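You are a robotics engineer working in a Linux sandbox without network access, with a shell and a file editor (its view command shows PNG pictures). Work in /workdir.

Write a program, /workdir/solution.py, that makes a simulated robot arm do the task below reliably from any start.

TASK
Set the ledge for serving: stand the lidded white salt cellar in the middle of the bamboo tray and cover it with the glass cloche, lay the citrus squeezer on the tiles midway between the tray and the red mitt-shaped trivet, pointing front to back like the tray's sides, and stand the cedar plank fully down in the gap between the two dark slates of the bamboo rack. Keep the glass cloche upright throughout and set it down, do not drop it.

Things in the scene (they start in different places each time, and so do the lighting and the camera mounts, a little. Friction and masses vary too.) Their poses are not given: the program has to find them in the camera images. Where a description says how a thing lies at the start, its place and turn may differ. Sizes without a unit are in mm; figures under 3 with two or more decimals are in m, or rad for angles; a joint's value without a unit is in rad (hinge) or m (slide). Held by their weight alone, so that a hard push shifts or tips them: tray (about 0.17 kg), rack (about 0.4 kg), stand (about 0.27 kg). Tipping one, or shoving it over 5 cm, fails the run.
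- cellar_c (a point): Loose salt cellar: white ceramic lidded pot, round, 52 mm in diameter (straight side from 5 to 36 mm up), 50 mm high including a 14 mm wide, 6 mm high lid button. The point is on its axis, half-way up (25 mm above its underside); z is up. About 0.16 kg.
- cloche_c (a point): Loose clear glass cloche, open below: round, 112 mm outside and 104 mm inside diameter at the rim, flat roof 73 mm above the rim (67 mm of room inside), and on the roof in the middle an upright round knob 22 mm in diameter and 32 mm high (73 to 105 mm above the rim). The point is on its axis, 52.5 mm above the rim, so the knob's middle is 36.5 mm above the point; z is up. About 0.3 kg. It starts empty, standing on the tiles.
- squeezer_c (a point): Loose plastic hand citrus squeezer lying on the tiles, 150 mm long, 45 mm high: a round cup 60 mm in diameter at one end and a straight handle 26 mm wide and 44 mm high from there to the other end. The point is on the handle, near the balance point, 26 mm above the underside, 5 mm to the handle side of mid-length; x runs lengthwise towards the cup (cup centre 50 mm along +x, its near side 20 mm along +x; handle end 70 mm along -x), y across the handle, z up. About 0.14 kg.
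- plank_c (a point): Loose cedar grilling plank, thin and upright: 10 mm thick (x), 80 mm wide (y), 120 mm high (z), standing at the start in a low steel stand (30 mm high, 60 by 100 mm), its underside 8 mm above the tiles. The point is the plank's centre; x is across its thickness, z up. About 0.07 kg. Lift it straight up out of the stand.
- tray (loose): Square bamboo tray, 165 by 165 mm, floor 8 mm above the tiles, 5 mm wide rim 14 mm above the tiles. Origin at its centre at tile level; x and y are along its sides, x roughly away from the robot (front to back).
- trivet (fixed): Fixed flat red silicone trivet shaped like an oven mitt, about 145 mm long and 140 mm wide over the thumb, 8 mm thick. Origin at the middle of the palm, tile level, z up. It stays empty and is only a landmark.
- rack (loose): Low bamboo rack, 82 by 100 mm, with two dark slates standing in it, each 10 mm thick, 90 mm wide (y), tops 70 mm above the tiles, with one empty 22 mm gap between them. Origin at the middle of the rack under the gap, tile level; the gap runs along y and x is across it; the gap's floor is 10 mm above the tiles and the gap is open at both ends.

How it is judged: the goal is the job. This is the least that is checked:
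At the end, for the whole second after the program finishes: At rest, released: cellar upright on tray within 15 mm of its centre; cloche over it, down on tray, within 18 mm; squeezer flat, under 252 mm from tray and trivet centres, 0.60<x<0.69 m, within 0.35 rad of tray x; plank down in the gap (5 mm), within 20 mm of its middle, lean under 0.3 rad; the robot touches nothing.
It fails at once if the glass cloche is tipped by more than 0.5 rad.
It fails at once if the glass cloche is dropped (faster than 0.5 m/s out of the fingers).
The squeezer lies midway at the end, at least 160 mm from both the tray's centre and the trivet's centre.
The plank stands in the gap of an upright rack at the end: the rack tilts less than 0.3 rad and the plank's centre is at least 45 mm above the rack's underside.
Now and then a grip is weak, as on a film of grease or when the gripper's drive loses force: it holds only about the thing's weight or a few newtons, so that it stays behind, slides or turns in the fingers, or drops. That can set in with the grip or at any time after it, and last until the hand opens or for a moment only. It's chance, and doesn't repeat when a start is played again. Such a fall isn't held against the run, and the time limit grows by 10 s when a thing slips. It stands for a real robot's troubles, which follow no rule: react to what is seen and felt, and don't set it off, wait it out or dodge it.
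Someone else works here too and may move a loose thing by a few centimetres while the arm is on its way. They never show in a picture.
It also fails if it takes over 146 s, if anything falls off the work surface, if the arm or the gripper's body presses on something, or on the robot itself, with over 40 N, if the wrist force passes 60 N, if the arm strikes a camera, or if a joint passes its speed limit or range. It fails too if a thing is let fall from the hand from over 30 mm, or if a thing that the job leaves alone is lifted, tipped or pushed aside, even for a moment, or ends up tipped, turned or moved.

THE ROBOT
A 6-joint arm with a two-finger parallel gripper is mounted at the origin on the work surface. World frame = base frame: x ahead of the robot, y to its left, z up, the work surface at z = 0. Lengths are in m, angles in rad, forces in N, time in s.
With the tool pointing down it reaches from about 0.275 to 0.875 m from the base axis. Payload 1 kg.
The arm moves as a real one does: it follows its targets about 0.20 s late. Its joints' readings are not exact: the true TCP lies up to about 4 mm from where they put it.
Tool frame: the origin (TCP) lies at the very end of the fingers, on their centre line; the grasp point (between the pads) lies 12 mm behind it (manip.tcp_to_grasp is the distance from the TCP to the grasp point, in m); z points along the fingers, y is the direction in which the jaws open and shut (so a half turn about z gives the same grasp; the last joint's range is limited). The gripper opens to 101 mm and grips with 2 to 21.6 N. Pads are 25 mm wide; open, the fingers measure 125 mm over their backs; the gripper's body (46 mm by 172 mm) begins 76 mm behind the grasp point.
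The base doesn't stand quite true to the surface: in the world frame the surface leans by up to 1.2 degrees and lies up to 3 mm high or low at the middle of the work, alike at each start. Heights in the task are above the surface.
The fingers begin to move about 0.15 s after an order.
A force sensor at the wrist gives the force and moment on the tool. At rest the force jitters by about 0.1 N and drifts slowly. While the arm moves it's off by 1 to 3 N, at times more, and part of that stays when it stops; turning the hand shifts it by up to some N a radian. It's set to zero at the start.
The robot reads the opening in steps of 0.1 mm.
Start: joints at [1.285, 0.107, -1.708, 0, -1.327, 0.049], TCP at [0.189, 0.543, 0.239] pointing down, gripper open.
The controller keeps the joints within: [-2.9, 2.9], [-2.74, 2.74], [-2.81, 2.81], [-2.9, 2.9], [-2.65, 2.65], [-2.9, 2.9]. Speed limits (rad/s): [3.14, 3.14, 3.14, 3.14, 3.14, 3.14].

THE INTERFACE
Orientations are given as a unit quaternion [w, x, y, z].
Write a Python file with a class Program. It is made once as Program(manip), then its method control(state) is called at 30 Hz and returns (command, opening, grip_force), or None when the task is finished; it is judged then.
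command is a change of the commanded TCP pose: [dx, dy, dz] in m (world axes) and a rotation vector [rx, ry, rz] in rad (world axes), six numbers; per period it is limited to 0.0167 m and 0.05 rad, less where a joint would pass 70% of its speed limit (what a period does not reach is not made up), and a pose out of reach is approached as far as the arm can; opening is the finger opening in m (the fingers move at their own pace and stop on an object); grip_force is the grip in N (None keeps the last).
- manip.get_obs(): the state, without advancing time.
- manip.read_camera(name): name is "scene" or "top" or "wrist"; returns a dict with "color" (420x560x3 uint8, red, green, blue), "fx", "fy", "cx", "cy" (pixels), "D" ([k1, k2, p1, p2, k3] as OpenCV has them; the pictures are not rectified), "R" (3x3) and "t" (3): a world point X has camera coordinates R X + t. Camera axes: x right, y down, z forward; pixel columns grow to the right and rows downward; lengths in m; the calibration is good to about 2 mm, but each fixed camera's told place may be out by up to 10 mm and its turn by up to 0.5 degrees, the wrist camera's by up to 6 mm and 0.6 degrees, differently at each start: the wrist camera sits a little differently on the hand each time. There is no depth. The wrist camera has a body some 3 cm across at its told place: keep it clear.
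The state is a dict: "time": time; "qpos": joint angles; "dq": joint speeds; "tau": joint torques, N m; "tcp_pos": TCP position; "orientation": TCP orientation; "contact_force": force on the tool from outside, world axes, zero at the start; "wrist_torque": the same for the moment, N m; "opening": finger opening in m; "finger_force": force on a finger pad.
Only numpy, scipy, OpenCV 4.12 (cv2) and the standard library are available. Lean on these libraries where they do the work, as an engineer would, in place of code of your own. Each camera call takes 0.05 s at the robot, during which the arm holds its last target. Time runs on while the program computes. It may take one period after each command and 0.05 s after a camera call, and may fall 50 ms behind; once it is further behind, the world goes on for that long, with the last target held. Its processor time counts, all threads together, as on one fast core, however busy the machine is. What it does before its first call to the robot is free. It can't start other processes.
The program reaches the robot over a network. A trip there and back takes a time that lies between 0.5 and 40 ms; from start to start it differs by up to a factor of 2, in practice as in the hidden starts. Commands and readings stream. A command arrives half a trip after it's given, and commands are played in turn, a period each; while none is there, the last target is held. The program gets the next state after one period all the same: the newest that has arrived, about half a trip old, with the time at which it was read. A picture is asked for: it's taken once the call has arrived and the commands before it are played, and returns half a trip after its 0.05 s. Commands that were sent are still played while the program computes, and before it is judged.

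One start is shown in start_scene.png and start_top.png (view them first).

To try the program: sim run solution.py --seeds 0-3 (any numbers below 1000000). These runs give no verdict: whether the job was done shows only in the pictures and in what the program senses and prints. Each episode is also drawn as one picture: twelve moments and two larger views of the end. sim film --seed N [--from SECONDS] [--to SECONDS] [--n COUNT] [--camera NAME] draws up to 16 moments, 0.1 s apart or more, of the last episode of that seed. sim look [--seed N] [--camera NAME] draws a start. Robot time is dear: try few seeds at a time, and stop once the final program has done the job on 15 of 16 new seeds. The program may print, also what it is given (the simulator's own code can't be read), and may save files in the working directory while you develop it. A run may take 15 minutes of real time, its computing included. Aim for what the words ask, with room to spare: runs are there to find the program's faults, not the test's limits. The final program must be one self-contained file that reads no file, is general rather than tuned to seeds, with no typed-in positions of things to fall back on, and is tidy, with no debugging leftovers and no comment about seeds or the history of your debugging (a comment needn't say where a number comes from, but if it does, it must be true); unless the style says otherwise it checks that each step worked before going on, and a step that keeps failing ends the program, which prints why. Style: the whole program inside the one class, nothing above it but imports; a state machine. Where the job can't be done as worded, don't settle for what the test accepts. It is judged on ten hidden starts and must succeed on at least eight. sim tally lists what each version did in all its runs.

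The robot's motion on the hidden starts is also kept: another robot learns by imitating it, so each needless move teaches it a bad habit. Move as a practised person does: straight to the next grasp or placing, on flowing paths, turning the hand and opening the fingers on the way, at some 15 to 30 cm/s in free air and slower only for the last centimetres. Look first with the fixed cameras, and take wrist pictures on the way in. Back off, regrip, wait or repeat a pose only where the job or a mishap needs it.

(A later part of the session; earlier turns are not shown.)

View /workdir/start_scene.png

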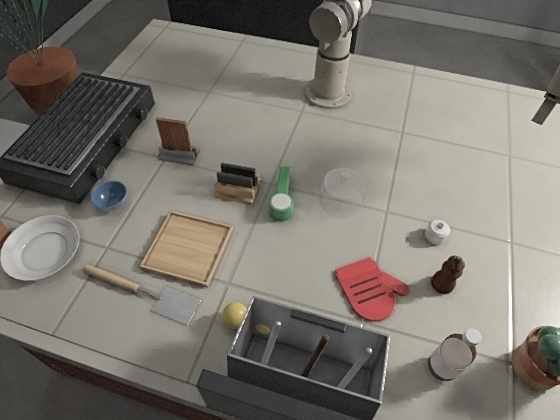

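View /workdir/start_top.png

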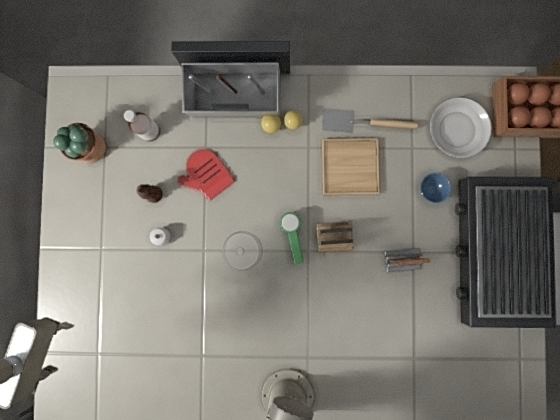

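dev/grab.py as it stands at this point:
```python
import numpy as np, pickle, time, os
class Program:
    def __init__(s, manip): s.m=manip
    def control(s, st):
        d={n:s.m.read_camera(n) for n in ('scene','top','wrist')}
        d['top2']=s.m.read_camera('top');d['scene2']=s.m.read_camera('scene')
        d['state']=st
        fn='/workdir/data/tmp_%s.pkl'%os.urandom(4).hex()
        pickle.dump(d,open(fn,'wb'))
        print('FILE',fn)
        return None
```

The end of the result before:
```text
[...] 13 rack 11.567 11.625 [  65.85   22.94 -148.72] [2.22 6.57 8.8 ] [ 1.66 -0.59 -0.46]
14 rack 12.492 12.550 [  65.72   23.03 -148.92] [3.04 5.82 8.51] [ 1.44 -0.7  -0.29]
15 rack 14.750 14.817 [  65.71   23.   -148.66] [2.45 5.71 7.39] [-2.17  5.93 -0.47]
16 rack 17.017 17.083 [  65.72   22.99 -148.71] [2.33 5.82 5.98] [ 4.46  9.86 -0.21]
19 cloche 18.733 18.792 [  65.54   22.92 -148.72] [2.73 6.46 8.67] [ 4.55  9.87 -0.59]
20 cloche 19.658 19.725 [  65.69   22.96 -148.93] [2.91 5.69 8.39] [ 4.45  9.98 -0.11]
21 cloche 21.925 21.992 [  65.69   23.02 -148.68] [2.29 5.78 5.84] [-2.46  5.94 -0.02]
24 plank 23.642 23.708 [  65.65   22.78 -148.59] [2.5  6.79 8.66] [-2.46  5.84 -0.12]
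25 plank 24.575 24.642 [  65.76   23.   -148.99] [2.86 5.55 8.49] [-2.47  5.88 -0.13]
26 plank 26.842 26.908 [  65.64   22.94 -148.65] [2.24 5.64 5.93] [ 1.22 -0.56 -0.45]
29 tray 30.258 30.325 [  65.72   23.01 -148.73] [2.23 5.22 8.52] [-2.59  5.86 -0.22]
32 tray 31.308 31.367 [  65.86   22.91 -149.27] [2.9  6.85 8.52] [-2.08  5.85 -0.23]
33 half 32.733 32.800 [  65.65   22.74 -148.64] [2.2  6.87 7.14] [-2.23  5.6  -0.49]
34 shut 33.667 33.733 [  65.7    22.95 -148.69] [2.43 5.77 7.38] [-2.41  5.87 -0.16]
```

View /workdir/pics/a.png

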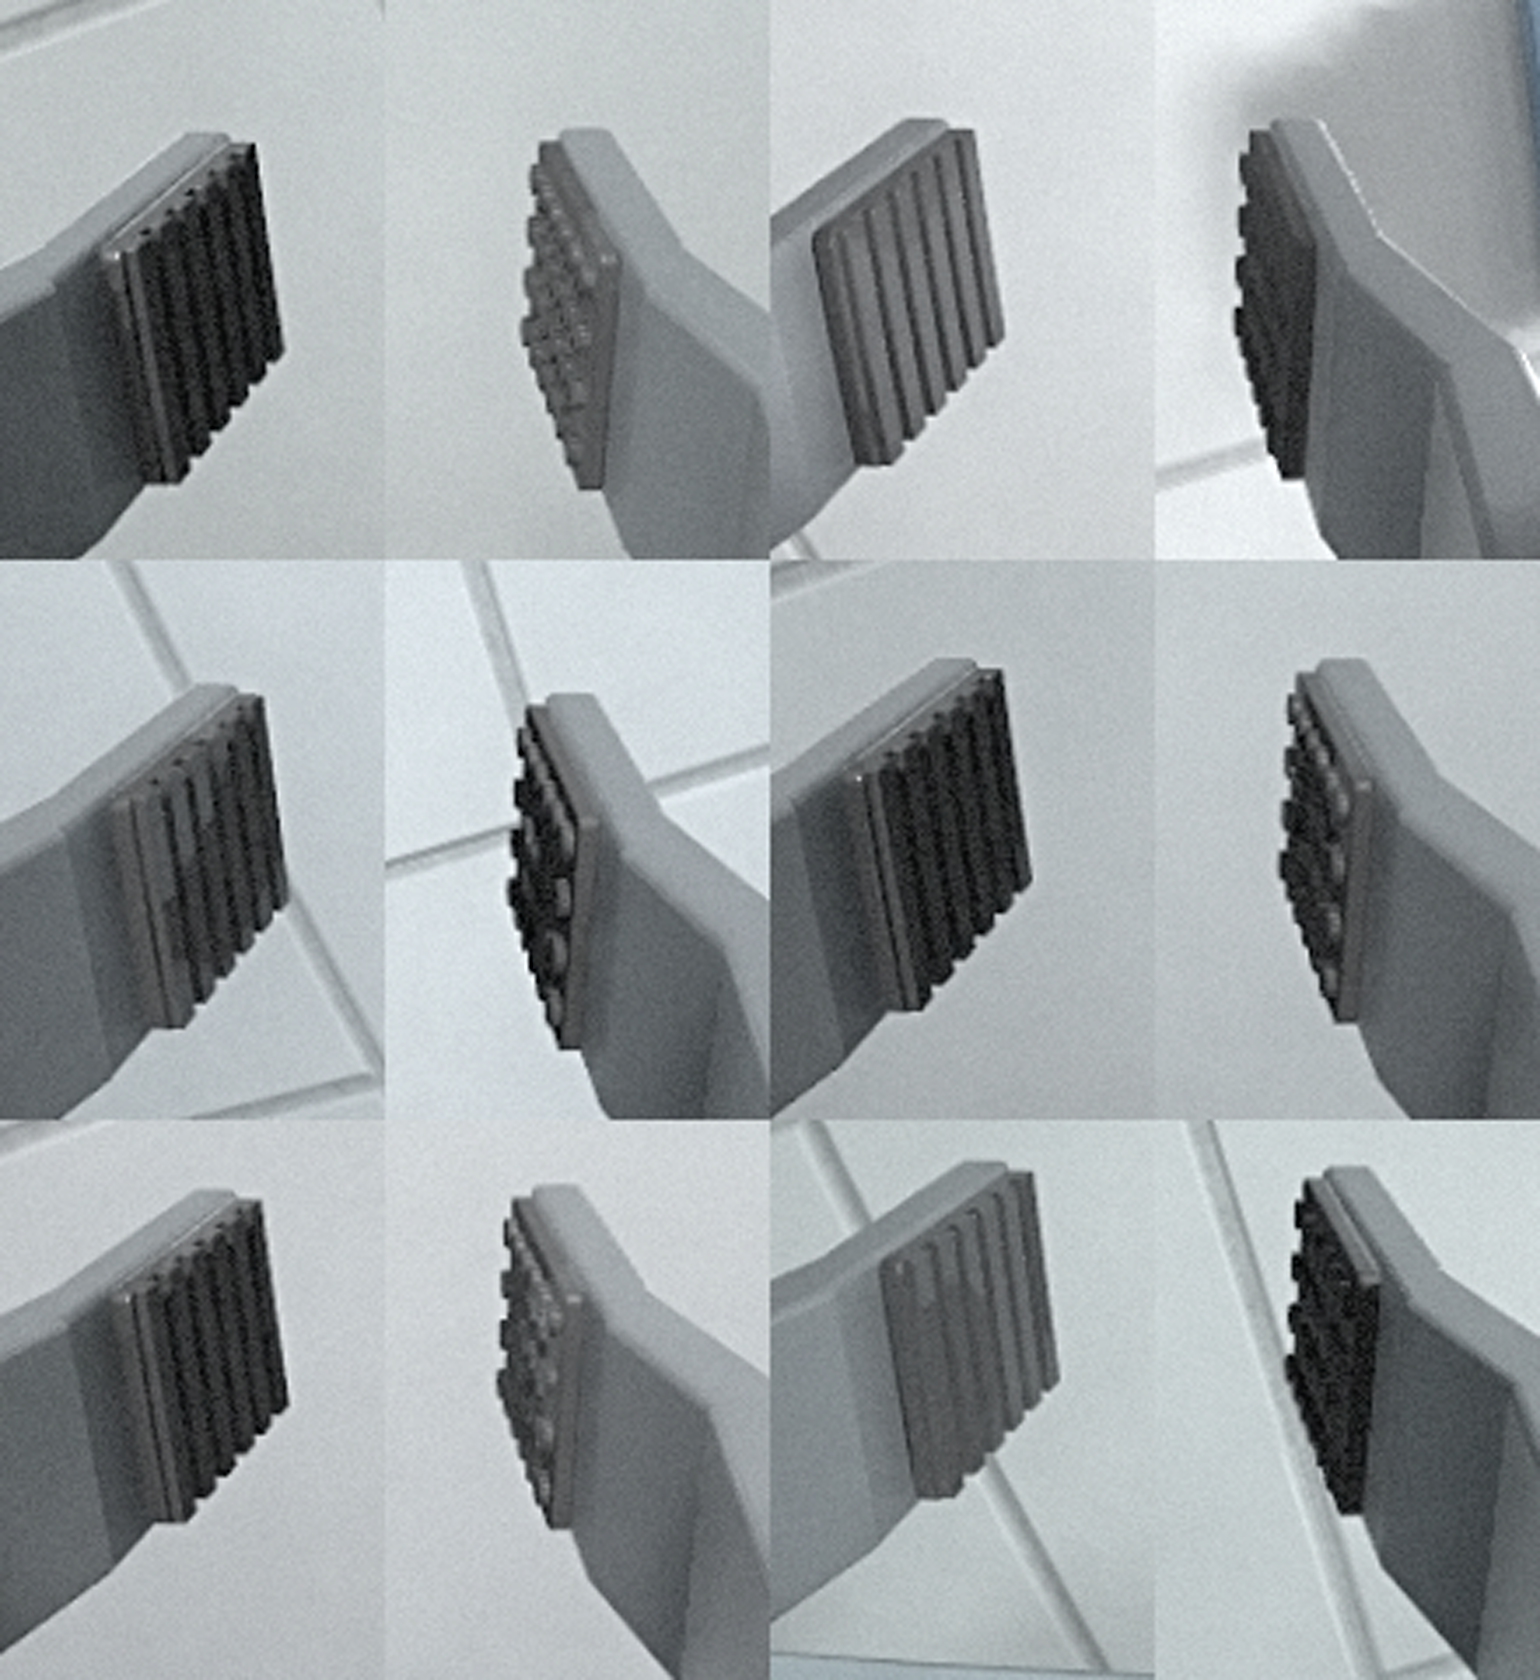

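```bash
cd /workdir; cat > dev/eye.py <<'E'
from types import SimpleNamespace
import cv2, numpy as np
from scipy.spatial.transform import Rotation
from scipy import ndimage
class Eye:
    SURFACE = (0.0018, 0.0182, -0.005)
    FAINT = {"grey": 0.008, "warm": 0.012, "green": 0.015}
    def __init__(s):
        s.level=Rotation.from_rotvec([s.SURFACE[1],-s.SURFACE[0],0]); s.origin=np.array([0,0,s.SURFACE[2]]); s.maps={}
        box,lathe=s.box,s.lathe
        s.shapes={
         'cellar':[(lathe([(22,0),(26,5),(26,36),(24,40),(10,44)]),'grey',0,48),(lathe([(7,50)]),'grey',0,16)],
         'cloche':[(lathe([(56,0),(55,55),(46,73)]),'grey',0,64),(lathe([(52,0)]),'grey',0,24),(lathe([(11,73),(11,105)]),'grey',0,20)],
         'squeezer':[(box((-70,22),(-13,13),(2,43)),'green',1,48),(lathe([(24,0),(30,15),(30,40)],50),'green',1,24),(lathe([(24,45)],50),'green',-1,24)],
         'plank':[(box((-5,5),(-40,40),(30,128)),'warm',1,48),(box((-5,5),(-40,40),(128,)),'grey',0,40)],
         'tray':[(box((-82.5,82.5),(-82.5,82.5),(0,14)),'warm',1,80)],
         'rack':[(box((-41,41),(-50,50),(0,10)),'warm',1,56),(box((11,21),(-45,45),(70,)),'grey',0,32),(box((-21,-11),(-45,45),(70,)),'grey',0,32)]}
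    @staticmethod
    def box(xs,ys,zs): return np.array([(x,y,z) for x in xs for y in ys for z in zs])/1000
    @staticmethod
    def lathe(prof,x=0):
        a=np.linspace(0,2*np.pi,40,endpoint=False)
        return np.vstack([np.c_[x+r*np.cos(a),r*np.sin(a),np.full(40,z)] for r,z in prof])/1000
    def view(s,name,c):
        K=np.array([[c['fx'],0,c['cx']],[0,c['fy'],c['cy']],[0,0,1]])
        if name not in s.maps: s.maps[name]=cv2.initUndistortRectifyMap(K,c['D'],None,K,c['color'].shape[1::-1],cv2.CV_32FC1)
        im=cv2.remap(c['color'],*s.maps[name],cv2.INTER_LINEAR,borderMode=cv2.BORDER_REPLICATE)
        R=c['R']@s.level.as_matrix(); eye=-R.T@(c['t']+c['R']@s.origin)
        return SimpleNamespace(im=im,K=K,R=R,eye=eye,grad={},free=np.ones(im.shape[:2],np.float32))
    @staticmethod
    def project(v,P):
        h=(P-v.eye)@(v.K@v.R).T
        return h[...,:2]/h[...,2:]
    @staticmethod
    def channel(im,name,sigma):
        r,g,b=cv2.split(cv2.GaussianBlur(im.astype(np.float32),(0,0),sigma))
        grey=(r+g+b)/3+10
        return cv2.log(grey) if name=='grey' else (r-b)/grey if name=='warm' else (g-r)/grey
    def gradient(s,v,name,sigma):
        if (name,sigma) not in v.grad:
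            p=s.channel(v.im,name,sigma)*(sigma/8/s.FAINT[name])
            v.grad[name,sigma]=cv2.merge([cv2.Sobel(p,-1,1,0)*v.free,cv2.Sobel(p,-1,0,1)*v.free])
        return v.grad[name,sigma]
    @staticmethod
    def placed(P,pose):
        c,n=np.cos(pose[2]),np.sin(pose[2])
        return P@np.array([[c,n,0],[-n,c,0],[0,0,1]])+[pose[0],pose[1],0]
    def outline(s,v,P,n):
        px=s.project(v,P); h=cv2.convexHull(px.astype(np.float32),returnPoints=False).ravel(); h=np.r_[h,h[0]]
        return s.sample(v,P[h],n)
    def sample(s,v,P,n):
        d=np.diff(s.project(v,P),axis=0); L=np.hypot(*d.T)+1e-9; cum=np.r_[0,L.cumsum()]
        at=(np.arange(n)+.5)*cum[-1]/n; i=np.searchsorted(cum,at)-1
        return P[i]+((at-cum[i])/L[i])[:,None]*(P[i+1]-P[i]), np.c_[-d[i,1],d[i,0]]/L[i,None]
    def agreement(s,v,P,N,ch,sign,shifts,sigma):
        M=(v.K@v.R).T; a=((P-v.eye)@M).astype(np.float32); b=(shifts@M).astype(np.float32)
        w=a[:,2]+b[:,2,None]; x=(a[:,0]+b[:,0,None])/w; y=(a[:,1]+b[:,1,None])/w
        gx,gy=cv2.split(cv2.remap(s.gradient(v,ch,sigma),x,y,cv2.INTER_NEAREST)); N=N.astype(np.float32)
        al=gx*N[:,0]+gy*N[:,1]; e=gx*gx+gy*gy
        sc=sign*al/np.sqrt(e+1) if sign else (2*al*al-e)/(e+1)
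        return sc.sum(1),cv2.remap(v.free,x,y,cv2.INTER_NEAREST).sum(1)
    def scores(s,v,name,pose,shifts,sigma,thin=1):
        t=np.sum([s.agreement(v,*s.outline(v,s.placed(P,pose),n//thin),ch,sg,shifts,sigma) for P,ch,sg,n in s.shapes[name]],0)
        return t[0]/np.maximum(t[1],0.6*sum(p[3]//thin for p in s.shapes[name]))
    def offsets(s,v,P,N,ch,sign,reach):
        t=np.arange(-reach,reach+.1,.5); px=(s.project(v,P)[:,None]+t[:,None]*N[:,None]).astype(np.float32)
        g=(cv2.remap(s.gradient(v,ch,1.0),px,None,cv2.INTER_CUBIC)*N[:,None]).sum(2)
        g=np.maximum(g*sign if sign else abs(g),0)*np.exp(-.5*(t/reach)**2)
        i=g.argmax(1); pk=g.max(1)
        return t[i], pk**2/(pk**2+1)*(abs(t[i])<reach)
    def refine(s,v,name,pose):
        pose=np.array(pose,float)
        for reach in (5,3,2):
            A,b,w=[],[],[]
            for P,ch,sg,n in s.shapes[name]:
                P,N=s.outline(v,s.placed(P,pose),2*n); o,ww=s.offsets(v,P,N,ch,sg,reach); px=s.project(v,P)
                moves=([1,0,0],[0,1,0],np.c_[pose[1]-P[:,1],P[:,0]-pose[0],0*P[:,0]])
                A.append(np.stack([((s.project(v,P+1e-4*np.asarray(m))-px)*N).sum(1)/1e-4 for m in moves],1));b.append(o);w.append(ww)
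            A,b,w=np.vstack(A),np.concatenate(b),np.concatenate(w)
            if name in('cellar','cloche'):A[:,2]=0
            d=np.zeros(3)
            for k in (2,1.5,1,1):
                u=np.sqrt(w/(1+((b-A@d)/k)**2)); d=np.linalg.lstsq(A*u[:,None],b*u,rcond=1e-3)[0]
            pose+=d
        return pose,float(s.scores(v,name,pose,np.zeros((1,3)),1.0)[0])
    def search(s,v,name,pose,span,turns=(0,)):
        mpp=np.linalg.norm(v.eye-[pose[0],pose[1],.04])/v.K[0,0]
        sigma=2.0 if mpp<.0015 else 1.0; step=max(.0025,1.4*mpp)
        g=np.arange(-int(span/step),int(span/step)+1)*step; sh=np.array(np.meshgrid(g,g,0)).reshape(3,-1).T; sh=sh[np.hypot(*sh.T[:2])<=span]
        sc=np.array([s.scores(v,name,np.add(pose,[0,0,t]),sh,sigma,2 if len(turns)>1 else 1) for t in turns])
        i,j=np.unravel_index(sc.argmax(),sc.shape)
        return s.refine(v,name,np.add(pose,[sh[j,0],sh[j,1],turns[i]]))
    def draw(s,v,name,pose,im,k=1):
        for P,ch,sg,n in s.shapes[name]:
            for p in s.project(v,s.outline(v,s.placed(P,pose),n)[0]): cv2.circle(im,tuple(np.round((p+.5)*k-.5).astype(int)),1,(0,255,255),-1)
E
cat > dev/t1.py <<'E'
import pickle,time,sys;sys.path.insert(0,'dev')
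from eye import *
from scipy.optimize import least_squares
cv2.setNumThreads(1)
np.set_printoptions(precision=2,suppress=True,linewidth=200)
log,pics=pickle.load(open('data/survey.pkl','rb'));e=Eye()
G=dict(squeezer=(.44,.41,-.4),cellar=(.465,.205,0),rack=(.49,0,-.2),cloche=(.417,-.15,0),plank=(.425,-.315,.2),tray=(.63,.245,0.1))
RC=np.array([[0.0004,-0.968,-0.251],[1,0.0007,-0.0009],[0.0011,-0.251,0.968]])
def corr(v,x):
    return SimpleNamespace(**{**v.__dict__,'eye':v.eye+v.R.T@RC.T@x[:3],'R':Rotation.from_rotvec(x[3:6]).as_matrix()@v.R})
V=[(i,t,e.view('wrist',c)) for i,(t,c,_,_) in enumerate(pics) if t in G]
x=np.zeros(6);names=list(G)
for it in range(3):
    obs=[];ims=[];P0={}
    for i,t,v0 in V:
        v=corr(v0,x);t0=time.time();p,sc=e.search(v,t,G[t],.045,(0,) if t[0]=='c' else np.arange(-2,3)*.1);P0[t]=p
        if it!=1:print(i,t,p*1e3,round(sc,2),round(time.time()-t0,3))
        for P,ch,sg,n in e.shapes[t]:
            P,N=e.outline(v,e.placed(P,p),n);o,w=e.offsets(v,P,N,ch,sg,3)
            obs.append((v0,t,e.placed(P-[p[0],p[1],0],(0,0,-p[2])),N,e.project(v,P)+o[:,None]*N,w))
        im=cv2.resize(v.im[...,::-1],None,fx=2,fy=2,interpolation=cv2.INTER_CUBIC);e.draw(v,t,p,im,2)
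        if i in(4,5,9,14,15,20,25,26,29):ims.append(im[160:700,180:740])
    def res(z):
        return np.concatenate([((e.project(corr(v,z),e.placed(P,z[6+3*names.index(t):][:3]))-px)*N).sum(1)*w for v,t,P,N,px,w in obs]+[(z[8::3]-z0[8::3])*10])
    z0=np.r_[x,np.concatenate([P0[n] for n in names])]
    r=least_squares(res,z0,loss='soft_l1',x_scale=.001);x=r.x[:6];print('cam',x*1e3,np.abs(r.fun).mean())
np.save('data/he8.npy',x)
cv2.imwrite('pics/a.png',np.vstack([np.hstack(ims[i*3:i*3+3]) for i in range(3)]))
v=e.view('wrist',pics[0][1]);im=np.hstack([v.im[240:380,0:100],v.im[240:380,335:435]])
cv2.imwrite('pics/b.png',cv2.resize(np.clip(im*1.9,0,255).astype('u1'),None,fx=8,fy=8,interpolation=cv2.INTER_CUBIC))
E
python3 dev/t1.py
```

View /workdir/pics/a.png

View /workdir/pics/b.png

```text
3 squeezer [ 430.66  412.98 -439.98] 0.88 0.045
4 squeezer [ 430.12  413.07 -437.94] 0.82 0.035
5 squeezer [ 429.78  417.57 -435.57] 0.88 0.034
8 cellar [465.8  224.91   0.  ] 0.82 0.036
9 cellar [465.47 225.35   0.  ] 0.89 0.033
10 cellar [466.02 220.56   0.  ] 0.86 0.03
13 rack [ 487.82   -0.5  -232.46] 0.8 0.077
14 rack [ 487.3    -0.08 -230.62] 0.85 0.06
15 rack [ 487.06    4.43 -235.51] 0.62 0.062
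16 rack [ 491.49    5.13 -231.24] 0.92 0.066
19 cloche [ 417.03 -139.17    0.  ] 0.66 0.034
20 cloche [ 417.   -139.21    0.  ] 0.61 0.028
21 cloche [ 413.2  -139.35    0.  ] 0.56 0.03
24 plank [ 423.7  -310.21  226.06] 0.82 0.06
25 plank [ 423.54 -309.61  227.26] 0.82 0.057
26 plank [ 424.04 -313.68  222.85] 0.85 0.054
29 tray [624.08 245.18  86.15] 0.73 0.032
32 tray [622.74 246.6   89.75] 0.63 0.035
cam [ 3.93 -0.13  0.72  0.86 -6.34 53.59] 0.6425343479662681
cam [ 3.33  1.14  0.82  0.55 -1.9  33.47] 0.6200163772606788
3 squeezer [ 432.85  414.79 -404.33] 0.89 0.015
4 squeezer [ 432.85  414.73 -409.3 ] 0.81 0.014
5 squeezer [ 432.34  415.22 -403.19] 0.88 0.025
8 cellar [467.96 223.32   0.  ] 0.8 0.008
9 cellar [467.67 223.24   0.  ] 0.83 0.008
10 cellar [467.7  223.06   0.  ] 0.85 0.008
13 rack [ 489.65    2.   -202.13] 0.81 0.022
14 rack [ 489.44    2.36 -197.68] 0.85 0.022
15 rack [ 489.84    2.39 -201.84] 0.64 0.024
16 rack [ 489.5     2.57 -198.71] 0.91 0.021
19 cloche [ 415.54 -141.74    0.  ] 0.67 0.011
20 cloche [ 415.07 -141.87    0.  ] 0.61 0.011
21 cloche [ 414.78 -141.01    0.  ] 0.52 0.007
24 plank [ 426.44 -311.86  261.04] 0.81 0.009
25 plank [ 426.26 -311.7   262.74] 0.82 0.011
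26 plank [ 426.26 -311.03  256.63] 0.87 0.012
29 tray [626.08 247.48 107.82] 0.85 0.009
32 tray [625.86 244.86 108.45] 0.84 0.01
cam [  1.99   4.09   0.9   -0.05   8.55 -12.74] 0.6568247878231038
```

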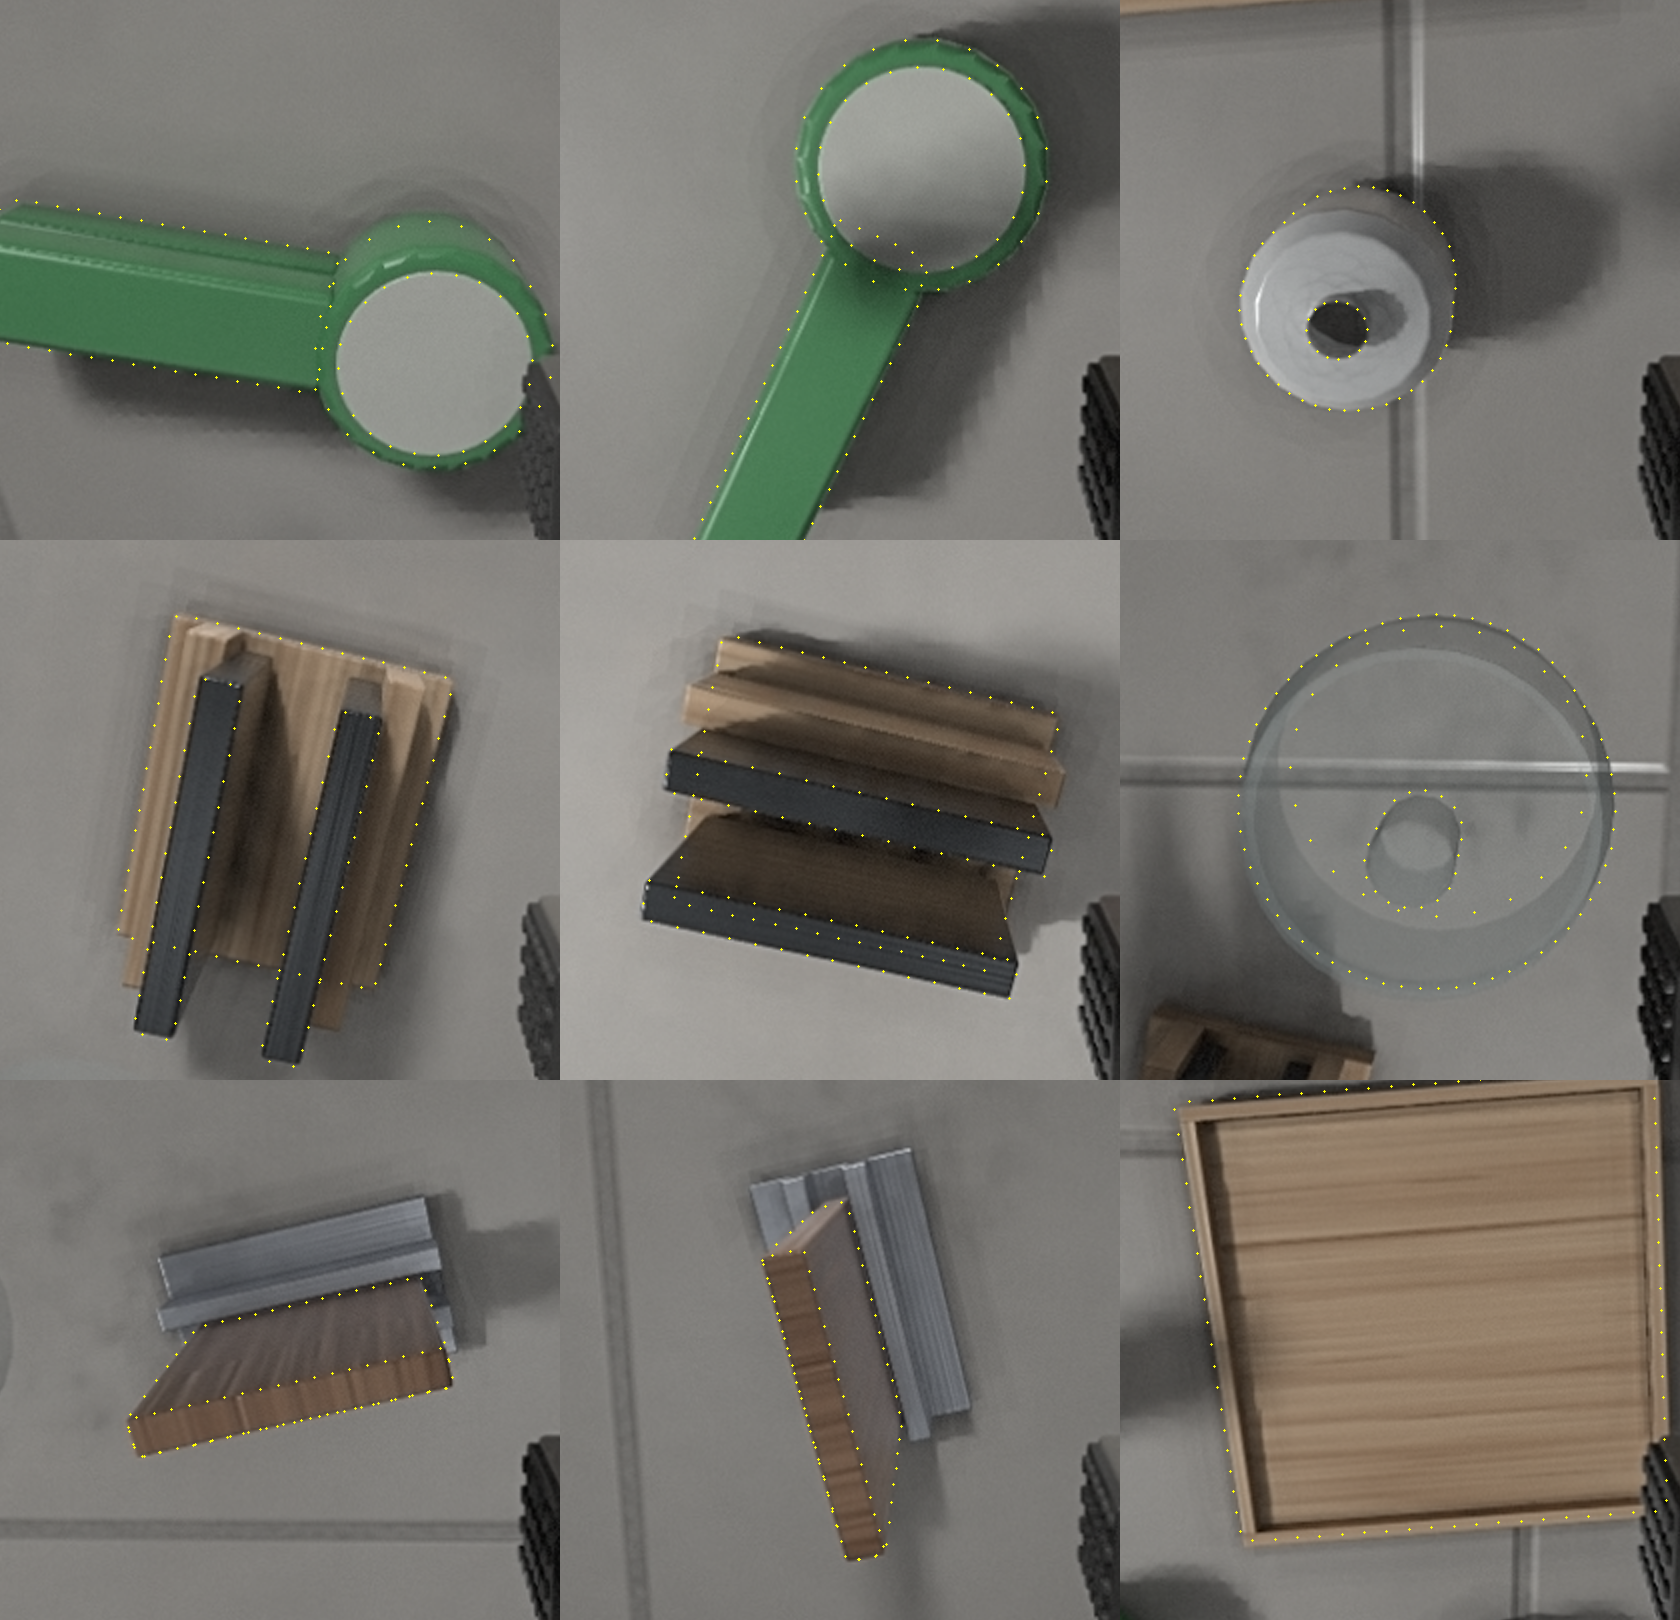

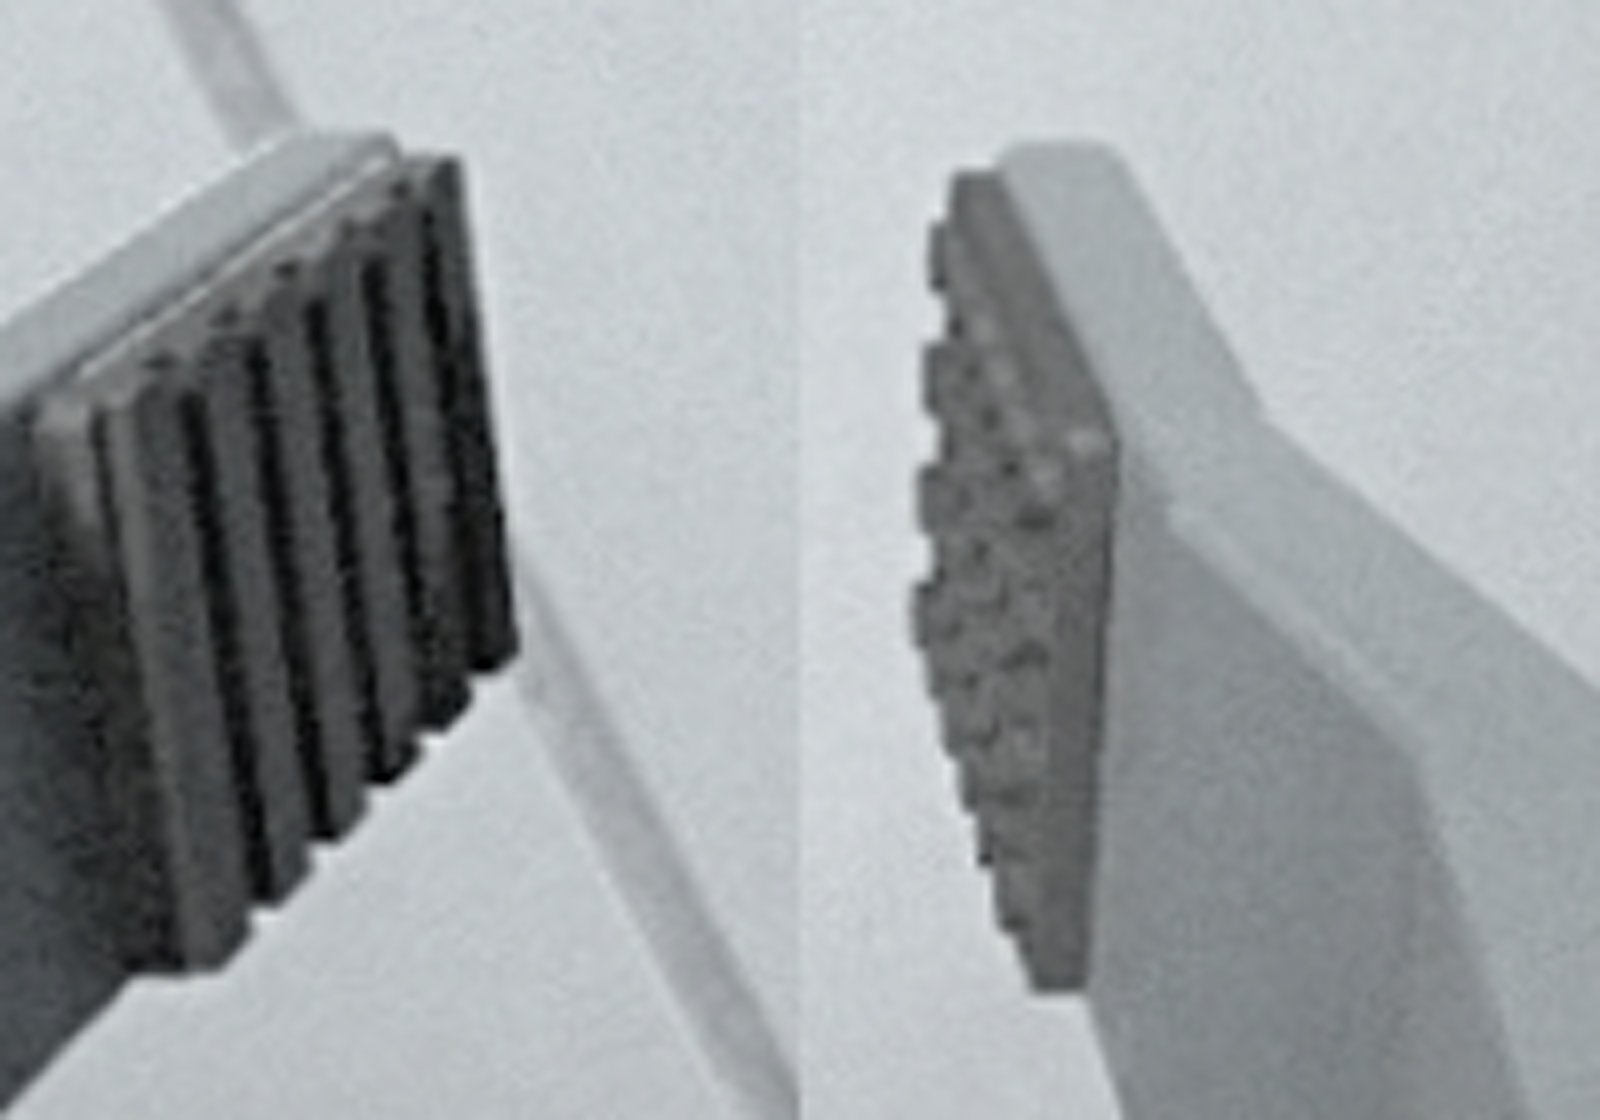

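```bash
cd /workdir; sed -i 's/+\[(z\[8::3\]-z0\[8::3\])\*10\]/+[(z[8::3]-z0[8::3])*10,z[5:6]*1e4,z[3:5]*1e3]/; s/if it!=1:print/if 0:print/' dev/t1.py; cat >> dev/t1.py <<'E'
C=np.array([.0657,.02295,-.1487])+x[:3];R=Rotation.from_rotvec(x[3:6]).as_matrix()@RC.T
def bp(X,Y,z):
    u=(X%800+.5)/8-.5+(335 if X>=800 else 0);w=(Y+.5)/8-.5+240
    d=R.T@np.linalg.solve(v.K,[u,w,1]);return (C+d*(z/1e3-C[2])/d[2])*1e3
for a in [(0,328,-22),(300,130,0),(310,131,0),(385,133,0),(410,157,0),(460,157,0),(520,650,0),(220,968,-22),(135,972,-22),(1270,415,-22),(1120,150,0),(1110,143,0),(1010,143,0),(995,172,0),(955,172,0),(932,225,-2),(914,600,-2),(1030,992,-22),(1088,992,-22)]:print(a,bp(*a))
VV=[corr(e.view('wrist',pics[i][1]),x) for i in (19,20,21,24,13)]
p=P0['cloche'];print('   ',np.arange(42,59))
for z in [0,4,8,20,40,48,52,56,60,64,67,70,73,76]:
    print(z,np.array([int(100*np.mean([e.agreement(v,*e.outline(v,e.placed(e.lathe([(r,z)]),p),60),'grey',0,np.zeros((1,3)),1.0)[0][0]/60 for v in VV])) for r in range(42,59)]))
im=np.hstack([pics[i][1]['color'][a:a+200,b:b+200] for i,a,b in((21,115,130),(24,100,0),(13,220,50))]).astype(float)
cv2.imwrite('pics/b.png',cv2.resize(np.clip((im-90)*4,0,255).astype('u1')[...,::-1],None,fx=2.7,fy=2.7,interpolation=cv2.INTER_CUBIC))
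E
python3 dev/t1.py; sim run dev/grab.py --seeds 16-39 | awk '/^seed/{s=$2; sub(":","",s)} /FILE/{system("mv "$2" data/start_"s".pkl")}'
```

View /workdir/pics/b.png

```text
cam [2.5  3.46 0.68 0.39 6.33 0.  ] 0.6459234581400491
cam [2.28 3.42 1.08 0.02 6.41 0.  ] 0.6161715253926545
cam [ 2.13  3.33  1.34 -0.28  6.22  0.  ] 0.6117907513097169
(0, 328, -22) [ 12.45 -58.07 -22.  ]
(300, 130, 0) [ 12.06 -58.3   -0.  ]
(310, 131, 0) [ 12.01 -57.87   0.  ]
(385, 133, 0) [ 11.93 -54.6    0.  ]
(410, 157, 0) [ 10.82 -53.65   0.  ]
(460, 157, 0) [ 10.82 -51.46   0.  ]
(520, 650, 0) [-12.94 -51.67   0.  ]
(220, 968, -22) [-14.8  -53.58 -22.  ]
(135, 972, -22) [-14.99 -56.98 -22.  ]
(1270, 415, -22) [  9.16  60.41 -22.  ]
(1120, 150, 0) [11.32 59.11  0.  ]
(1110, 143, 0) [11.64 58.66  0.  ]
(1010, 143, 0) [11.63 54.33  0.  ]
(995, 172, 0) [10.29 53.74  0.  ]
(955, 172, 0) [10.29 52.01  0.  ]
(932, 225, -2) [ 8.64 50.77 -2.  ]
(914, 600, -2) [-9.12 50.69 -2.  ]
(1030, 992, -22) [-15.5   52.55 -22.  ]
(1088, 992, -22) [-15.49  54.83 -22.  ]
    [42 43 44 45 46 47 48 49 50 51 52 53 54 55 56 57 58]
0 [-2  0  0  3  3  4  4  4  3  4  5 16 28 43 60 56 34]
4 [ 0  1  3  4  3  3  3  3  3  5  9 23 44 53 52 40 27]
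8 [-1  0  4  6  6  6  5  7  7  8 20 36 46 38 34 32 24]
20 [-3  0  1  6  9 13 21 25 23 23 18 18 25 27 26 35 29]
40 [ 2  4  9 13 12 19 20 16 16 16 18 22 30 38 43 45 33]
48 [ 6  3  5 10 11 15 21 24 25 21 21 23 34 42 42 42 28]
52 [ 7  4  4 12 13 17 23 26 28 29 27 29 31 42 41 34 22]
56 [ 6  7  7 12 18 16 25 32 35 32 26 29 36 39 30 25 15]
60 [ 4  6 10 14 21 21 33 39 37 35 33 33 30 28 23 19 14]
64 [ 6  6  7 13 27 33 30 41 42 39 35 28 22 19 19 18 13]
67 [ 5  5  9 15 27 34 36 43 50 41 29 22 19 16 17 15 10]
70 [ 5  8 12 14 26 36 33 47 52 43 26 18 13 15 15 12  9]
73 [10  9  7 16 24 28 33 50 50 36 22 17 13 13 14 11  6]
76 [10  9 12 17 21 31 37 45 42 27 19 18 14 14 14 13  9]
```

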